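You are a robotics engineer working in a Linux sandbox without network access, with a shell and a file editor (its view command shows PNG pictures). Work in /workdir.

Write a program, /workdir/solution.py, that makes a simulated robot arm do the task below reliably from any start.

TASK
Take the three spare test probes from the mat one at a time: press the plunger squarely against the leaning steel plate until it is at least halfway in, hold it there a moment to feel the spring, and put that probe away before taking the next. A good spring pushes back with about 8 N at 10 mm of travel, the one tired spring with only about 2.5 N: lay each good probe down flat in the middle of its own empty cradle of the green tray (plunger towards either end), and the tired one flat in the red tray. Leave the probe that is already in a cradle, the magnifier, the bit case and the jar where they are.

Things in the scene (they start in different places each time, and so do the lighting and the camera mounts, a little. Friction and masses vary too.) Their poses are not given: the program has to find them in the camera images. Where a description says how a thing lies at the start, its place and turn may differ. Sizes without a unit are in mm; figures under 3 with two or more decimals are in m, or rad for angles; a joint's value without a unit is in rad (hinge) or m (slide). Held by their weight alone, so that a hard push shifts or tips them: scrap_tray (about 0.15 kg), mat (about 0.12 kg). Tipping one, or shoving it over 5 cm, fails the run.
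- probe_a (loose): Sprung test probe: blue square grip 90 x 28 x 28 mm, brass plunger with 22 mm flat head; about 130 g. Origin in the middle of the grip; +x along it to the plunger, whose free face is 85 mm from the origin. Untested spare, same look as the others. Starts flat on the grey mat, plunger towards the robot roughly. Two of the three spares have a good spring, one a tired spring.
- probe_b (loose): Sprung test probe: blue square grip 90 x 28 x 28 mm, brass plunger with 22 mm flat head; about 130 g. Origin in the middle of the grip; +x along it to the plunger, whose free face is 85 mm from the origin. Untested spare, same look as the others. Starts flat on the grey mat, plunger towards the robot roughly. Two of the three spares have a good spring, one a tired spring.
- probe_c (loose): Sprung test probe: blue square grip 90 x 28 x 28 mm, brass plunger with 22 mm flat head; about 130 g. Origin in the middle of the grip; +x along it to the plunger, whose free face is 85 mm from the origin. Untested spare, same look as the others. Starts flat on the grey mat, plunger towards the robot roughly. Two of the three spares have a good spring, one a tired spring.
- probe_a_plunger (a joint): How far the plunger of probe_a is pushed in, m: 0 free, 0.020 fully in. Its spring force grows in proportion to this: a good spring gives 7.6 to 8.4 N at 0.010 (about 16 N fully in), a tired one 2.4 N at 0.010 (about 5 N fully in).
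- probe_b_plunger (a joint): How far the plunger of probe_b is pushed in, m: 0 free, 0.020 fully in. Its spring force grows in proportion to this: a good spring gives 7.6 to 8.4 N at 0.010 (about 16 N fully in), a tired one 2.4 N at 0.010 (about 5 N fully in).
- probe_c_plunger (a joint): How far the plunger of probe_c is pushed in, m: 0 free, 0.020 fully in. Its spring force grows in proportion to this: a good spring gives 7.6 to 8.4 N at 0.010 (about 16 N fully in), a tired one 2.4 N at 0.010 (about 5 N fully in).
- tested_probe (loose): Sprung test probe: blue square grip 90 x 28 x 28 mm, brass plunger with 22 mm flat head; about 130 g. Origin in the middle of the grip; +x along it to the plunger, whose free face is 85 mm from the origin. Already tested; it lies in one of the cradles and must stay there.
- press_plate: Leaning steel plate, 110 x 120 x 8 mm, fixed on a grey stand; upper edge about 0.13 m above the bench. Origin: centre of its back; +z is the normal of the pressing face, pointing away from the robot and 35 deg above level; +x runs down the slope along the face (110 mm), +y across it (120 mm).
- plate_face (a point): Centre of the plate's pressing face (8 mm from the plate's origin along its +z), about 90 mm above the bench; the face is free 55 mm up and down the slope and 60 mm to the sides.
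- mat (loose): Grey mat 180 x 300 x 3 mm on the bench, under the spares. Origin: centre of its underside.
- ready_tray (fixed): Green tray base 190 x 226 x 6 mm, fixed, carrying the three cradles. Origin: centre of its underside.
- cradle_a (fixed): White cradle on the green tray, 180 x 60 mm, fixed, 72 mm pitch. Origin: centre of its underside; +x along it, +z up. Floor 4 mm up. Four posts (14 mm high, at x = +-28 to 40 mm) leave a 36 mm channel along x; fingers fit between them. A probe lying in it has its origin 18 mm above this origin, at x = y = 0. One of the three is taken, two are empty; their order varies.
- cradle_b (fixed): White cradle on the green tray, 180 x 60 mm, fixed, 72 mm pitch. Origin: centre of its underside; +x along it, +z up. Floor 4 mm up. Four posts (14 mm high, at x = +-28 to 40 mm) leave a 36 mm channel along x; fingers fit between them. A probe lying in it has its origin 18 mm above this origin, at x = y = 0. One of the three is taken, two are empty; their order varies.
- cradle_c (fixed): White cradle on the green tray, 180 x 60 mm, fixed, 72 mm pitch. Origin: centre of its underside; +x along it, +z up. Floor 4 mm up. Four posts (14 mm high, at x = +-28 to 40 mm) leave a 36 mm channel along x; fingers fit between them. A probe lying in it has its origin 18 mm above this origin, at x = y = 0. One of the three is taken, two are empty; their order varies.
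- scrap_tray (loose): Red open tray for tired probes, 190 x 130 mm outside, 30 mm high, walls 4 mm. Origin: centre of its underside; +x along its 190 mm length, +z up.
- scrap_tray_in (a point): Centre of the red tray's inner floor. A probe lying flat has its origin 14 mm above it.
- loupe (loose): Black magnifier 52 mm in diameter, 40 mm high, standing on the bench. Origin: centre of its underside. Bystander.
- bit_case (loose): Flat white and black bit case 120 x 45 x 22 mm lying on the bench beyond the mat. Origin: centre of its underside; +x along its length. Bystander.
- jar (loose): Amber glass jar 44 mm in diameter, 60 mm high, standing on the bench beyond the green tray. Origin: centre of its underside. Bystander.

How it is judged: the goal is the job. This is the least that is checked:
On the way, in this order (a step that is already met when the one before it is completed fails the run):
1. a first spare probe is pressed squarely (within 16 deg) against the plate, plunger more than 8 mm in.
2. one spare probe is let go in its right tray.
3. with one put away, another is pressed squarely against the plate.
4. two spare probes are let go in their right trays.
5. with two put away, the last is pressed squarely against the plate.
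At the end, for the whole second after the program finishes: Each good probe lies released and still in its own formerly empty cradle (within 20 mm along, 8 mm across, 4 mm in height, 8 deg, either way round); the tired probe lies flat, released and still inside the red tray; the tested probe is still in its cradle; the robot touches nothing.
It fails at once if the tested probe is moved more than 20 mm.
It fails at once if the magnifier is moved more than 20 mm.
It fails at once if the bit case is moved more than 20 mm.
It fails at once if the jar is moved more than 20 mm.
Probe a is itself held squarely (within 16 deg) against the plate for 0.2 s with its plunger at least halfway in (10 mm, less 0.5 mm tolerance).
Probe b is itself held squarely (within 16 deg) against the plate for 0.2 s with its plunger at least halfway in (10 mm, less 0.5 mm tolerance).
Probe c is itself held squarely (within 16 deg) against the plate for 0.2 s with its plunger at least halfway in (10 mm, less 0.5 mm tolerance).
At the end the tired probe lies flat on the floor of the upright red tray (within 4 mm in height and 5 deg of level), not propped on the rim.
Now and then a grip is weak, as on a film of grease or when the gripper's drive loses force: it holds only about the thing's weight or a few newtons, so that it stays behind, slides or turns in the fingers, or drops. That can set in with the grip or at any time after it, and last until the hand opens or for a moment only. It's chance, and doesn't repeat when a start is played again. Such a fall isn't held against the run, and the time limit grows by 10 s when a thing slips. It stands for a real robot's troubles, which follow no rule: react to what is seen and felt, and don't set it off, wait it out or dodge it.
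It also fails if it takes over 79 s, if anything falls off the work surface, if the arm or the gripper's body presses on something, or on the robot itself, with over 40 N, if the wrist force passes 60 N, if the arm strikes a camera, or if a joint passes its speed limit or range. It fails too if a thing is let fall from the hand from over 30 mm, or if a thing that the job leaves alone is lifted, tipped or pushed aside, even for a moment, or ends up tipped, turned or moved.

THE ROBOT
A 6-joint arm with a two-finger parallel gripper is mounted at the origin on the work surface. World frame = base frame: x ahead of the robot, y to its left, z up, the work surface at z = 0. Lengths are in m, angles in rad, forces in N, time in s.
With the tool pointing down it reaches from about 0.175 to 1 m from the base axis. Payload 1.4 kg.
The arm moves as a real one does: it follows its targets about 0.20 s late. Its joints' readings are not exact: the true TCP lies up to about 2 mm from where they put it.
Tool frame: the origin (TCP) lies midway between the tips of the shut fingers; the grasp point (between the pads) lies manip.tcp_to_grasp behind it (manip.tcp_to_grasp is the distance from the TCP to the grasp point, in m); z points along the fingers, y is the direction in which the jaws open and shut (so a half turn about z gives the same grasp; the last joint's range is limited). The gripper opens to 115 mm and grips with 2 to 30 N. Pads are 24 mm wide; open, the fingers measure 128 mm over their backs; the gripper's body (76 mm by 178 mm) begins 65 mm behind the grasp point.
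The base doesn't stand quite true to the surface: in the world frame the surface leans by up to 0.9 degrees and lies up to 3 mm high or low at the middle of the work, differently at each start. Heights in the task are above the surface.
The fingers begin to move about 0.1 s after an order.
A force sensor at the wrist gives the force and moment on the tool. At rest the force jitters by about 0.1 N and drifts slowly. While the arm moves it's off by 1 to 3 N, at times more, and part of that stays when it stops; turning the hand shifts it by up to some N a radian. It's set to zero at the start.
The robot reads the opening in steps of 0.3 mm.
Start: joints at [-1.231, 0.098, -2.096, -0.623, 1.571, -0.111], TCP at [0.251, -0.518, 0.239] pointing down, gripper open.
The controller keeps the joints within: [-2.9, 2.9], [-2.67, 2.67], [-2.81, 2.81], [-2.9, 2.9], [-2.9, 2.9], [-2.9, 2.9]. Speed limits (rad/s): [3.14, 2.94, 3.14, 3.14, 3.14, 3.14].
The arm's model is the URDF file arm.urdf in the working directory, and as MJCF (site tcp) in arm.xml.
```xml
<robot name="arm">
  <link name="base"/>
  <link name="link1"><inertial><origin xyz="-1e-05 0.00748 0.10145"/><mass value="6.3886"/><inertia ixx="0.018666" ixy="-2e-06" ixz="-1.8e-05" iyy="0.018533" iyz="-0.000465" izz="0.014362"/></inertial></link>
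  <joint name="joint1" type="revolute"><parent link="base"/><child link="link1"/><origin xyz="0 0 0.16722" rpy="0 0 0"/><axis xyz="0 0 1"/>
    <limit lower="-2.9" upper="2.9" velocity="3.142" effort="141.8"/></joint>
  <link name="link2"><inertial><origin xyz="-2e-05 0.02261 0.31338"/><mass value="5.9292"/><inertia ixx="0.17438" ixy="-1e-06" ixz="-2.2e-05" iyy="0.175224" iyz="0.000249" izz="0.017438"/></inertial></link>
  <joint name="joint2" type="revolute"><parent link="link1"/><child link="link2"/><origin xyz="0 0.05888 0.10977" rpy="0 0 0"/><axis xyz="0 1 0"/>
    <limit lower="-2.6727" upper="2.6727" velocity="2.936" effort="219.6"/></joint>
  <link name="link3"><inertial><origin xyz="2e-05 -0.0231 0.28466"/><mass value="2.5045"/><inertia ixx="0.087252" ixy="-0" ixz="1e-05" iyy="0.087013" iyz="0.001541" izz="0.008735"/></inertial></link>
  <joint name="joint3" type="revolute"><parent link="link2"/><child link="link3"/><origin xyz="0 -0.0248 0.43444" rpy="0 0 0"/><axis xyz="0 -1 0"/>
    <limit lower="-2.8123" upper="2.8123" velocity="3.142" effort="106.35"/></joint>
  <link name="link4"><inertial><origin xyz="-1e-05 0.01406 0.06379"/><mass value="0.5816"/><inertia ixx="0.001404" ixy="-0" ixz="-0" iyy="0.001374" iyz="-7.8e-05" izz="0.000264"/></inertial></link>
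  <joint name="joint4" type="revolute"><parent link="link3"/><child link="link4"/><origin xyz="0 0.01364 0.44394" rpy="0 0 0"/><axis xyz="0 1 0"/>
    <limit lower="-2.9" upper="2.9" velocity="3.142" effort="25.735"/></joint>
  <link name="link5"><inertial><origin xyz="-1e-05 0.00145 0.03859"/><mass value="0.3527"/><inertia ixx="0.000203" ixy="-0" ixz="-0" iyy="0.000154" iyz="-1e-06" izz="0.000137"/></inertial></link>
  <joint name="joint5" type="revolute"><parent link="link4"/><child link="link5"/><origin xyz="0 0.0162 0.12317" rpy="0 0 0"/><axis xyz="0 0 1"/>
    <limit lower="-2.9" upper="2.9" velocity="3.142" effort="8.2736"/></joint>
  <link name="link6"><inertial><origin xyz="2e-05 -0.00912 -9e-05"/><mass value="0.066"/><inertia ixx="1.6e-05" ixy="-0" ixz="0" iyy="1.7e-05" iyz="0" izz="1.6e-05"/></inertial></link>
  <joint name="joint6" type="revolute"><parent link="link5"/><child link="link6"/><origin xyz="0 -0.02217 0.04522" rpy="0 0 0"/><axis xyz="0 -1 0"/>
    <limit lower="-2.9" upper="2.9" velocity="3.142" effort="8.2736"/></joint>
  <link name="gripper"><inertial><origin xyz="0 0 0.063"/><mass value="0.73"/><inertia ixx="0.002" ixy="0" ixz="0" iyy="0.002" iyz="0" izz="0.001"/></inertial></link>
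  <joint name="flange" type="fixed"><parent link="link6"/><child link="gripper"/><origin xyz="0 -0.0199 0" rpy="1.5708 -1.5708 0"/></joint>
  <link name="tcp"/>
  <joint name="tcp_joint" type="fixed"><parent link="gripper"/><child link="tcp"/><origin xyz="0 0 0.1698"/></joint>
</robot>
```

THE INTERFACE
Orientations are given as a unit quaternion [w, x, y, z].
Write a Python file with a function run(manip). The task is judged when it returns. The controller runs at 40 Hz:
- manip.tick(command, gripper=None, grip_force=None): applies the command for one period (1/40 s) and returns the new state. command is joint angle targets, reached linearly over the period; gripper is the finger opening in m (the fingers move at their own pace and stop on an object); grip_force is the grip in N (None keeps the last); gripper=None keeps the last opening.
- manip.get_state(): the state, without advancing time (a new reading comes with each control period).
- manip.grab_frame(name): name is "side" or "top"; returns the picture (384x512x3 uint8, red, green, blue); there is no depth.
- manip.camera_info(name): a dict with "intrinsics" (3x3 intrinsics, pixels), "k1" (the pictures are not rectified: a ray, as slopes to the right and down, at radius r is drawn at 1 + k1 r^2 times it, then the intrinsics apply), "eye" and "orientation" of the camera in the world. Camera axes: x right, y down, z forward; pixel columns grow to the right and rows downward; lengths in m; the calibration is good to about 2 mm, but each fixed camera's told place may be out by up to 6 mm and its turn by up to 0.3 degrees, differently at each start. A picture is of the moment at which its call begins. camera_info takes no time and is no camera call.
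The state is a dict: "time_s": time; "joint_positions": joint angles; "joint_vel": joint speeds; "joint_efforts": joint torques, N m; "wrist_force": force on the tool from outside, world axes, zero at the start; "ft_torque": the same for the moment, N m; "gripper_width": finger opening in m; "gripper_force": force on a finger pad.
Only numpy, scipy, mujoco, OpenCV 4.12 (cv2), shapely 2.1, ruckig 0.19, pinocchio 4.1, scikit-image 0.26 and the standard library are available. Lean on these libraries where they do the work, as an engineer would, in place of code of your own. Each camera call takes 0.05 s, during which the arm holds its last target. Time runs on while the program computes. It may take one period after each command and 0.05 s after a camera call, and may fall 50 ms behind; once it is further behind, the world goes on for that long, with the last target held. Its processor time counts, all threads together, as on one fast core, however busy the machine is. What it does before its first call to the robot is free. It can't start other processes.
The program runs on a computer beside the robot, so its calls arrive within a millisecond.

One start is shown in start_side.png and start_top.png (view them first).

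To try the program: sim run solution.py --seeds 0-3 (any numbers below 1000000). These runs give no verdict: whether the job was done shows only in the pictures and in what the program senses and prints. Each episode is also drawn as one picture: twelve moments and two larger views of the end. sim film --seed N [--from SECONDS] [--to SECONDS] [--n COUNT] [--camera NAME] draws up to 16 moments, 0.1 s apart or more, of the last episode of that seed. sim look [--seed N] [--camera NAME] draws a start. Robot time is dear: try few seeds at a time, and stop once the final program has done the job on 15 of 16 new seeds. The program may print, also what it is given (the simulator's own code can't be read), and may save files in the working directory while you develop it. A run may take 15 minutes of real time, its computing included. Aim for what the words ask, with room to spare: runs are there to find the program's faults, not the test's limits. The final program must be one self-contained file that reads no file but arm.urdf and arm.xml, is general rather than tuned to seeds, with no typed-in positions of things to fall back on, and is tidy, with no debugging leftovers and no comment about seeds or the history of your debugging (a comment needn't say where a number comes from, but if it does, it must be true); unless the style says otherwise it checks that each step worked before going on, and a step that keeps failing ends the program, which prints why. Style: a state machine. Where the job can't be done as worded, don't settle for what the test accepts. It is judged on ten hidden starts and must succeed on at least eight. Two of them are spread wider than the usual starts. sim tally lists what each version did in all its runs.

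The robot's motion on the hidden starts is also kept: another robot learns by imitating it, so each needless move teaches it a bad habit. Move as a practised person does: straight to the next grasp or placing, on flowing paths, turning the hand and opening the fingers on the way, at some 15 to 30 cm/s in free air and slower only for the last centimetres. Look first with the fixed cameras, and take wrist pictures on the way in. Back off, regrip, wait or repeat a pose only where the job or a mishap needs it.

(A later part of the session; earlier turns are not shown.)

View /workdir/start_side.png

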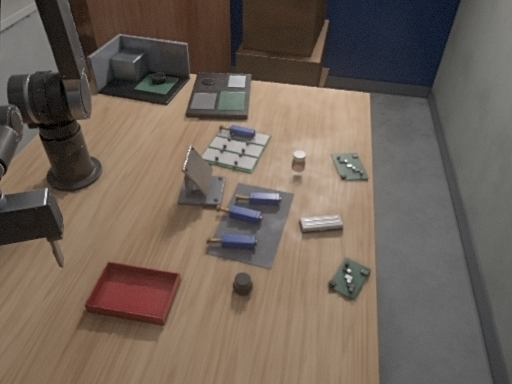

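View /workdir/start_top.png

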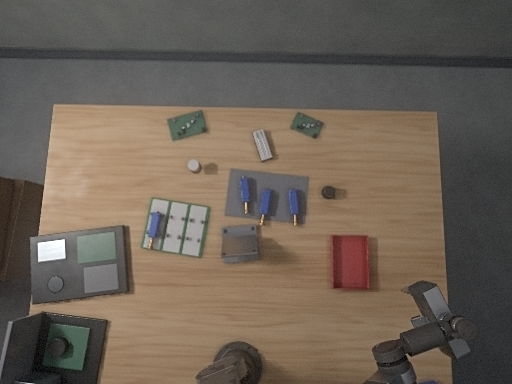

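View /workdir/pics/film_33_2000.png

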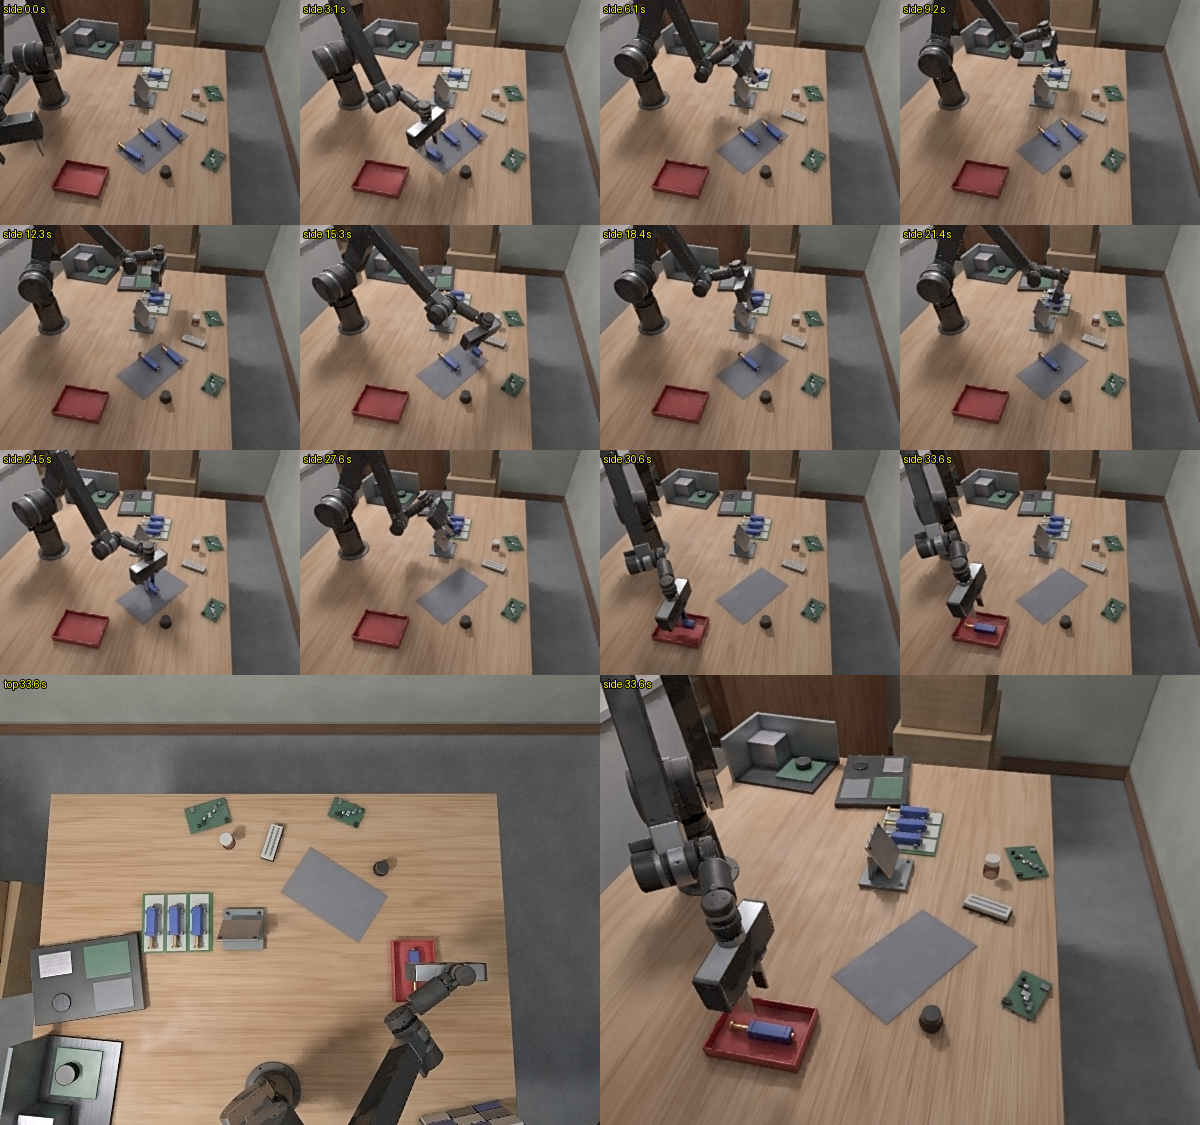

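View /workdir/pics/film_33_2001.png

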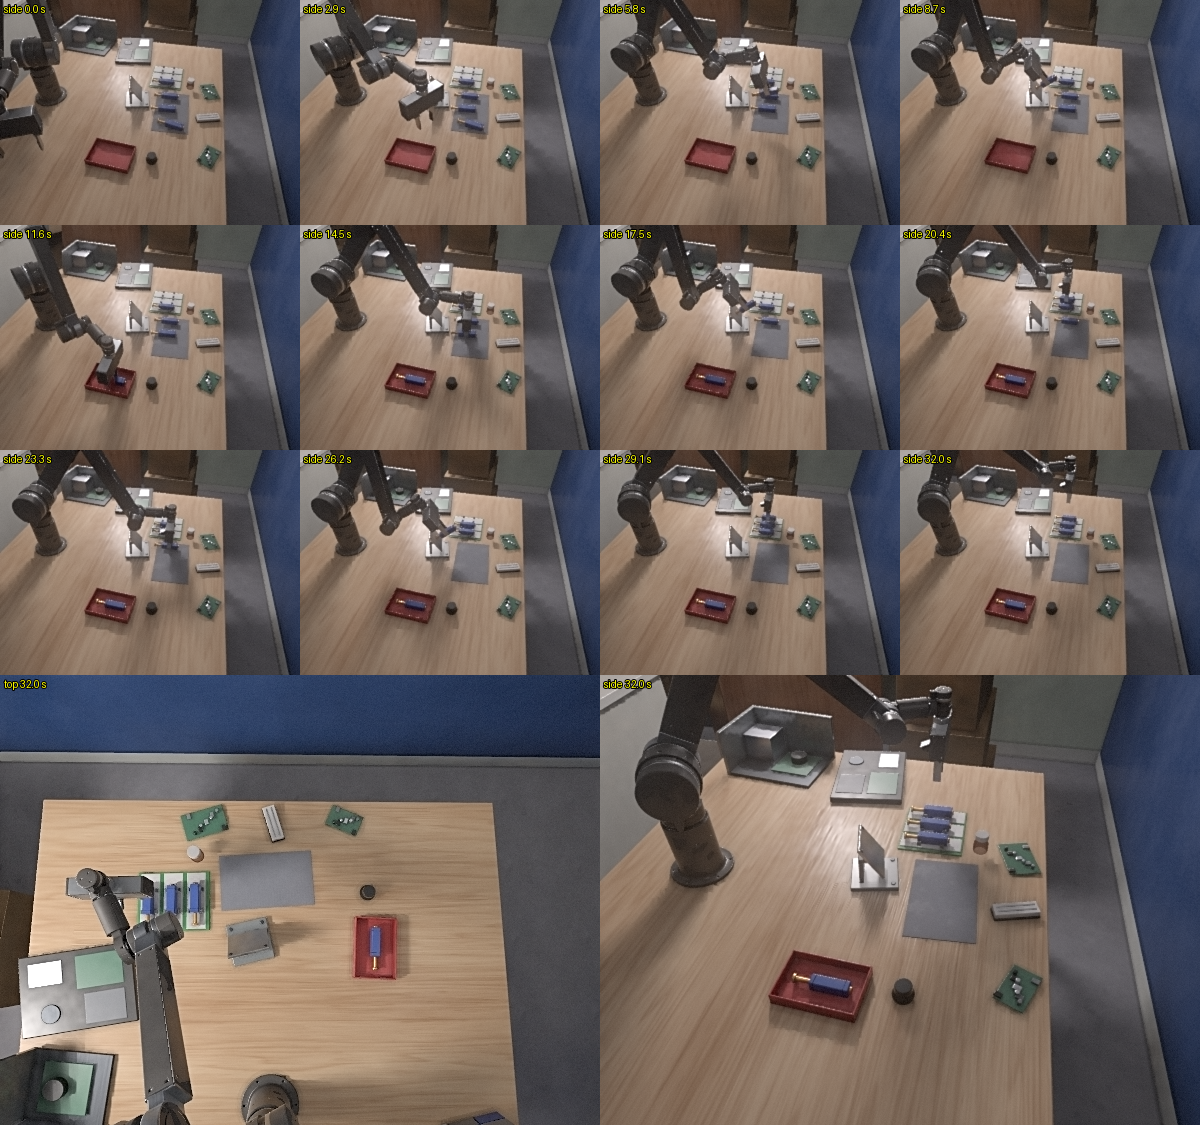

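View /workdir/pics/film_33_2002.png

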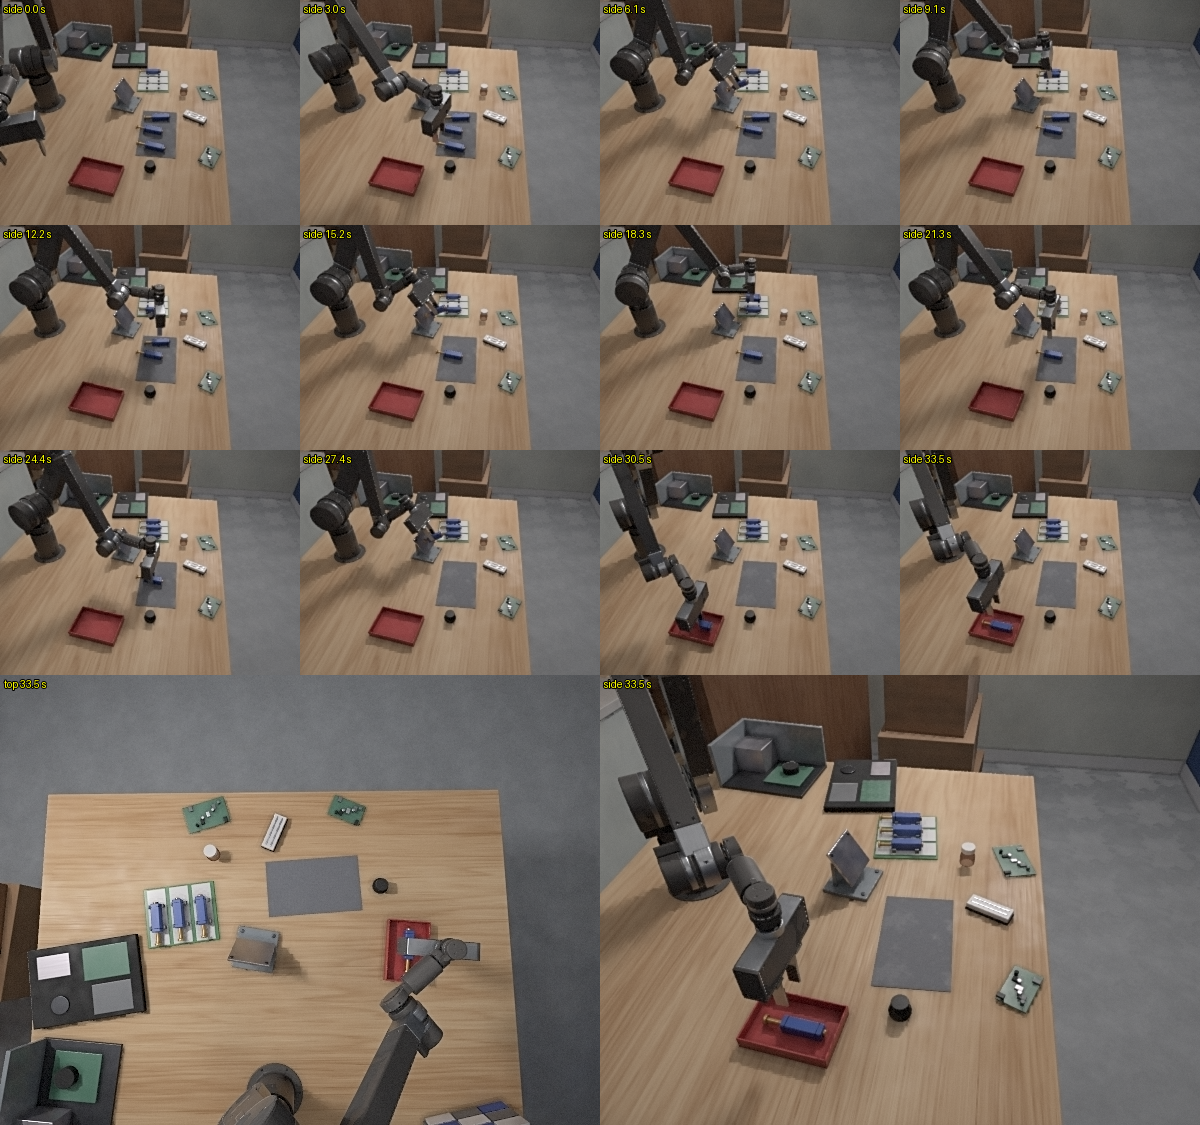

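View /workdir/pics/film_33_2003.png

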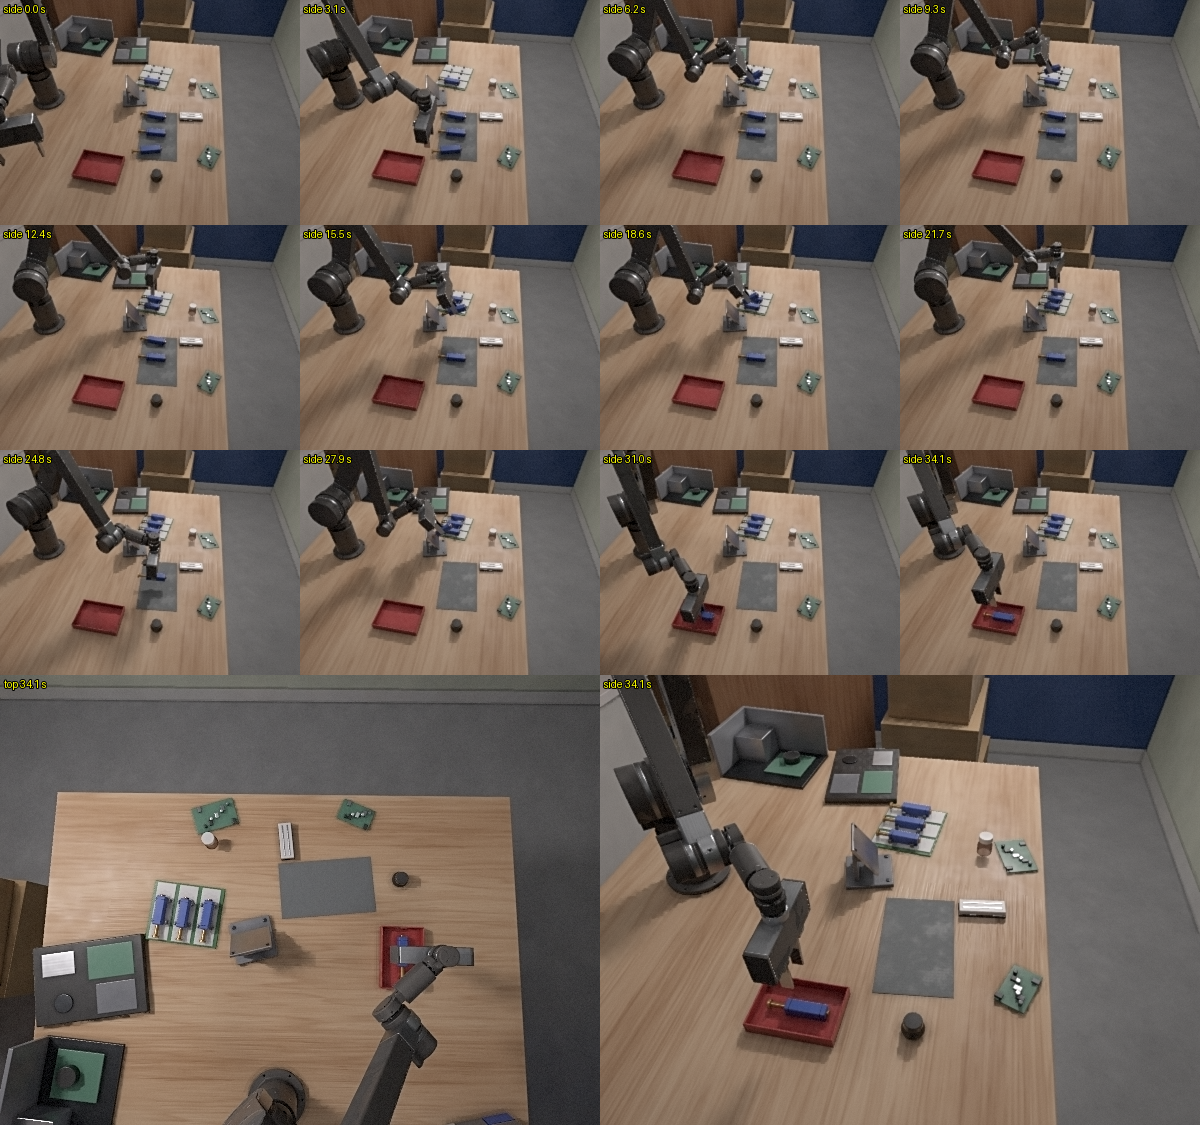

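```bash
cd /workdir && sim run solution.py --seeds 2004-2007
```

```text
seed 2004: ran (33.13 s, 1.08 s of it while the program computed)
  peaks (forces smoothed over 0.04 s; joint_speed as a share of its limit): {'wrist_N': 11.5, 'joint_speed': 0.4}
  printed:
      7.5 s  spare 3: 3.4 N at 15 mm: tired
     10.9 s  spare 3: put away
     13.9 s  spare 2: lost from the fingers
     18.8 s  spare 2: 11.5 N at 14 mm: good
     21.7 s  spare 2: put away
     27.7 s  spare 1: 11.0 N at 14 mm: good
     30.8 s  spare 1: put away
    All three spares are tested and put away.
seed 2005: ran (33.08 s, 1.03 s of it while the program computed)
  peaks (forces smoothed over 0.04 s; joint_speed as a share of its limit): {'wrist_N': 11.57, 'joint_speed': 0.47}
  printed:
      8.1 s  spare 3: 11.4 N at 14 mm: good
     11.1 s  spare 3: put away
     17.2 s  spare 1: 11.2 N at 14 mm: good
     20.5 s  spare 1: put away
     27.2 s  spare 2: 3.9 N at 15 mm: tired
     30.7 s  spare 2: put away
    All three spares are tested and put away.
seed 2006: ran (32.16 s, 1.11 s of it while the program computed)
  peaks (forces smoothed over 0.04 s; joint_speed as a share of its limit): {'wrist_N': 11.16, 'joint_speed': 0.49}
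  printed:
      8.4 s  spare 3: 11.4 N at 14 mm: good
     11.4 s  spare 3: put away
     16.9 s  spare 1: 10.8 N at 14 mm: good
     20.1 s  spare 1: put away
     26.2 s  spare 2: 3.5 N at 15 mm: tired
     29.8 s  spare 2: put away
    All three spares are tested and put away.
seed 2007: ran (33.82 s, 1.23 s of it while the program computed)
  peaks (forces smoothed over 0.04 s; joint_speed as a share of its limit): {'wrist_N': 11.08, 'joint_speed': 0.47}
  printed:
      8.1 s  spare 3: 11.3 N at 14 mm: good
     10.8 s  spare 3: put away
     13.7 s  spare 1: lost from the fingers
     18.6 s  spare 1: 10.8 N at 14 mm: good
     21.6 s  spare 1: put away
     27.7 s  spare 2: 3.2 N at 14 mm: tired
     31.5 s  spare 2: put away
    All three spares are tested and put away.
seed 2004 drawn, picture: /workdir/pics/film_37_2004.png
seed 2005 drawn, picture: /workdir/pics/film_37_2005.png
seed 2006 drawn, picture: /workdir/pics/film_37_2006.png
seed 2007 drawn, picture: /workdir/pics/film_37_2007.png
4 run
```

View /workdir/pics/film_37_2004.png

View /workdir/pics/film_37_2005.png

View /workdir/pics/film_37_2006.png

View /workdir/pics/film_37_2007.png

```bash
cd /workdir && sim film --seed 2004 --from 12.9 --to 15.9 --n 16 --camera side; sim tally | tail -3
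```

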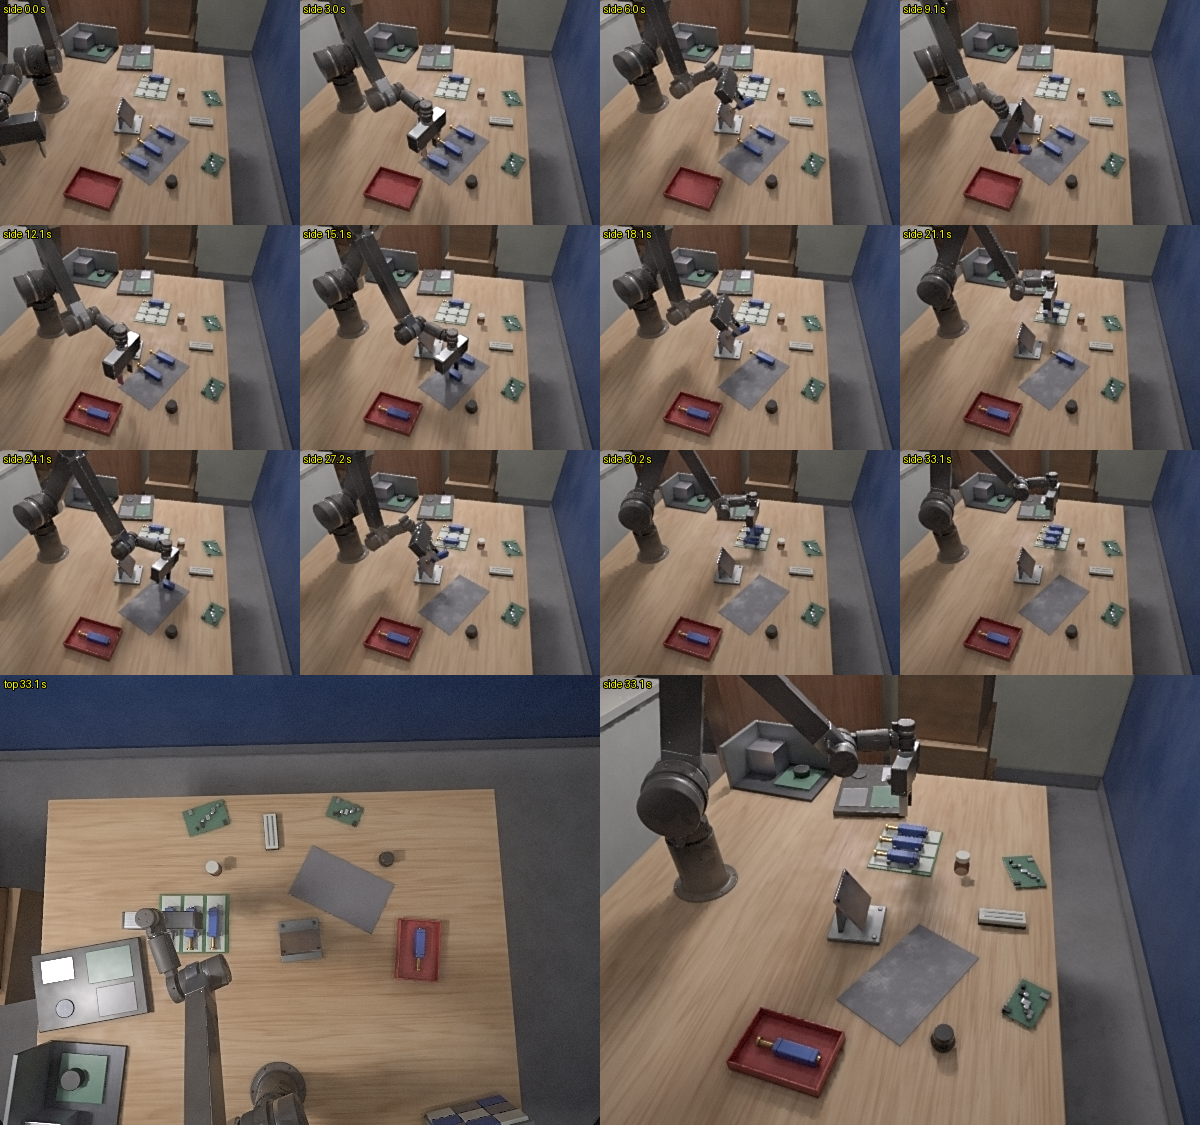

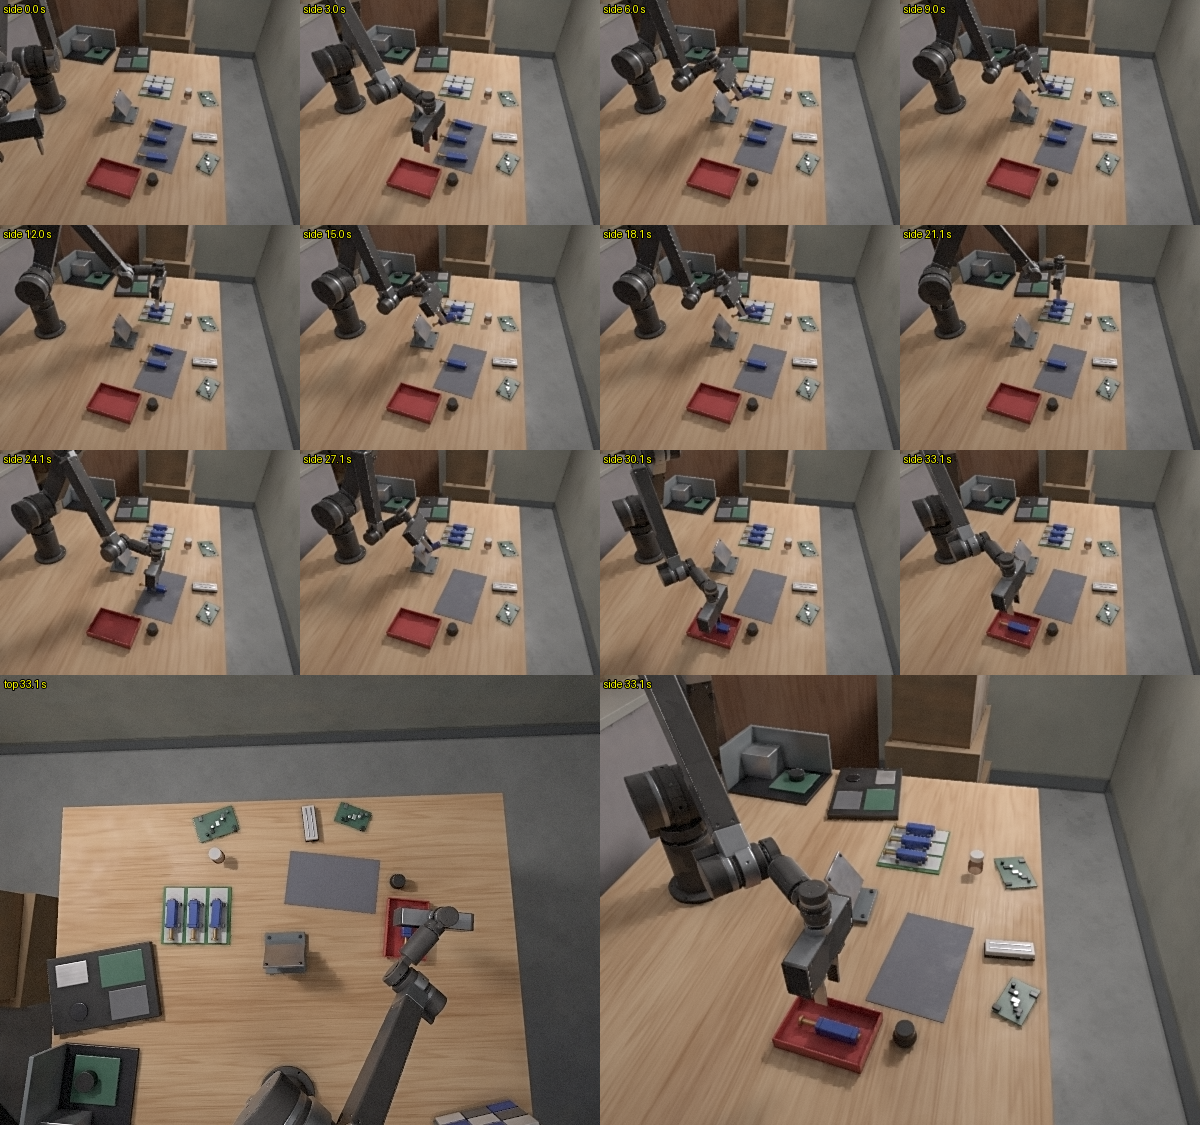

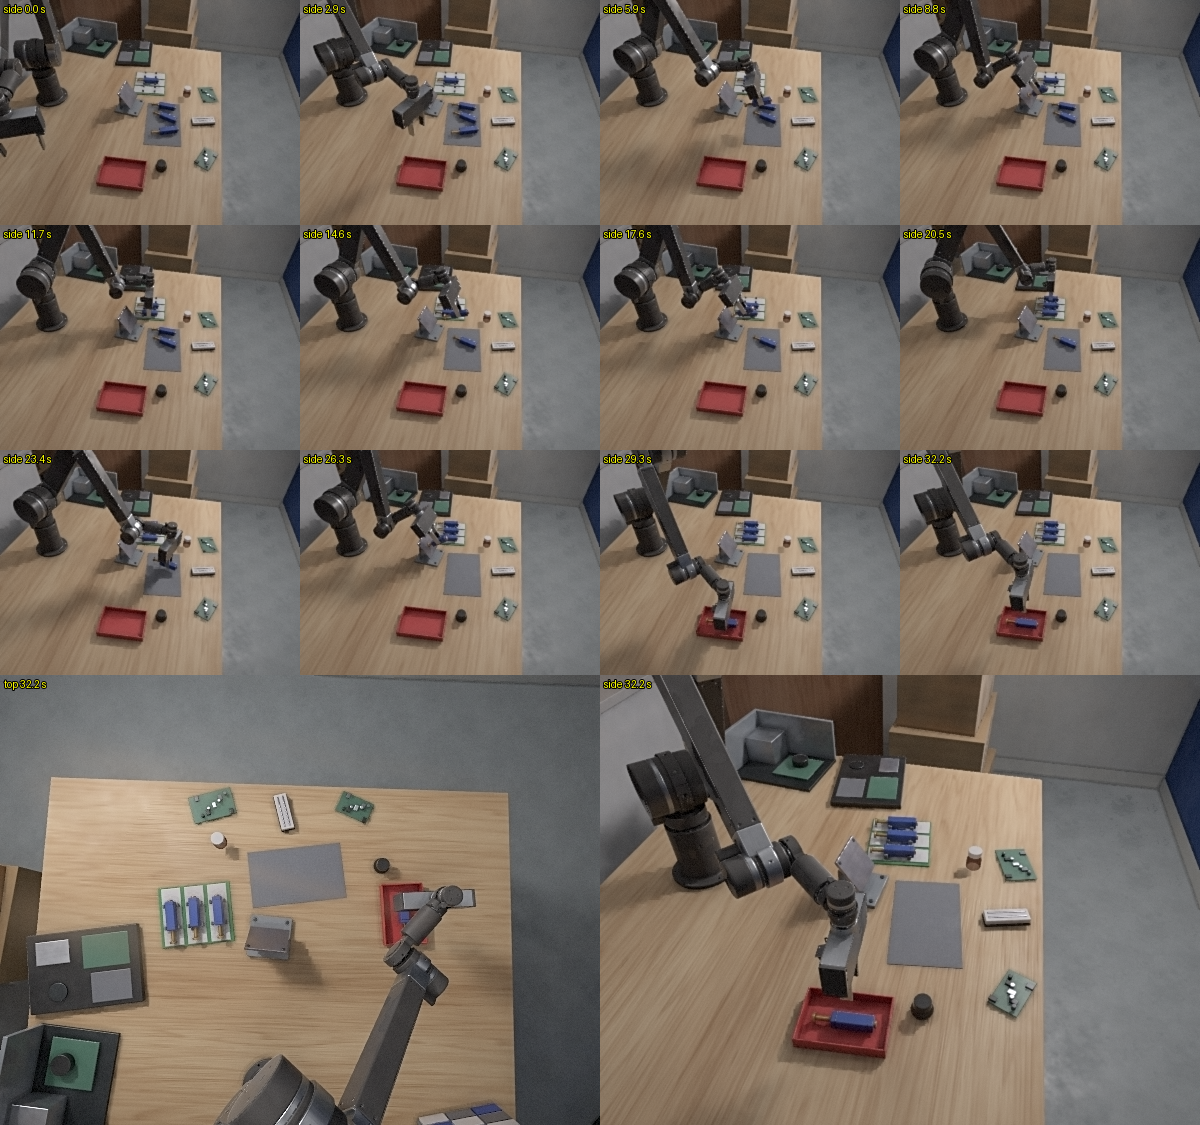

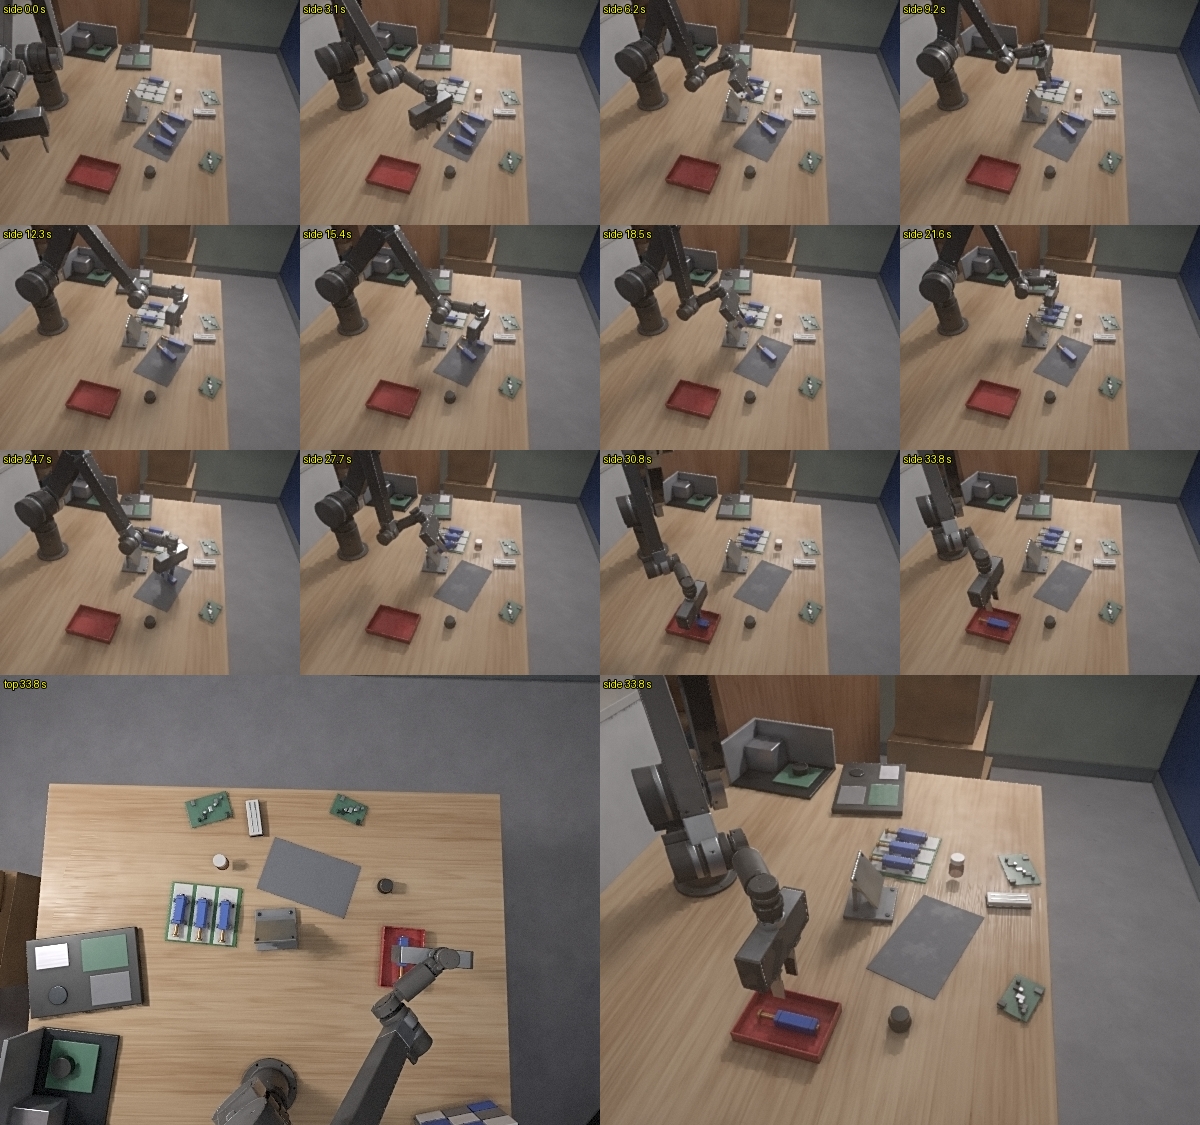

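```text
picture: /workdir/pics/part_5_2004.png
version 14, solution.py: 4 runs, on seeds 1000-1003; peak wrist force 13 N, highest fall 0 mm, largest shift of a thing to be left alone 0 mm
version 15, exp.py: 1 runs, on seeds 1002; peak wrist force 13 N, highest fall 0 mm, largest shift of a thing to be left alone 0 mm
version 16, solution.py as it stands: 8 runs, on seeds 2000-2007; peak wrist force 12 N, highest fall 0 mm, largest shift of a thing to be left alone 0 mm
```

View /workdir/pics/part_5_2004.png

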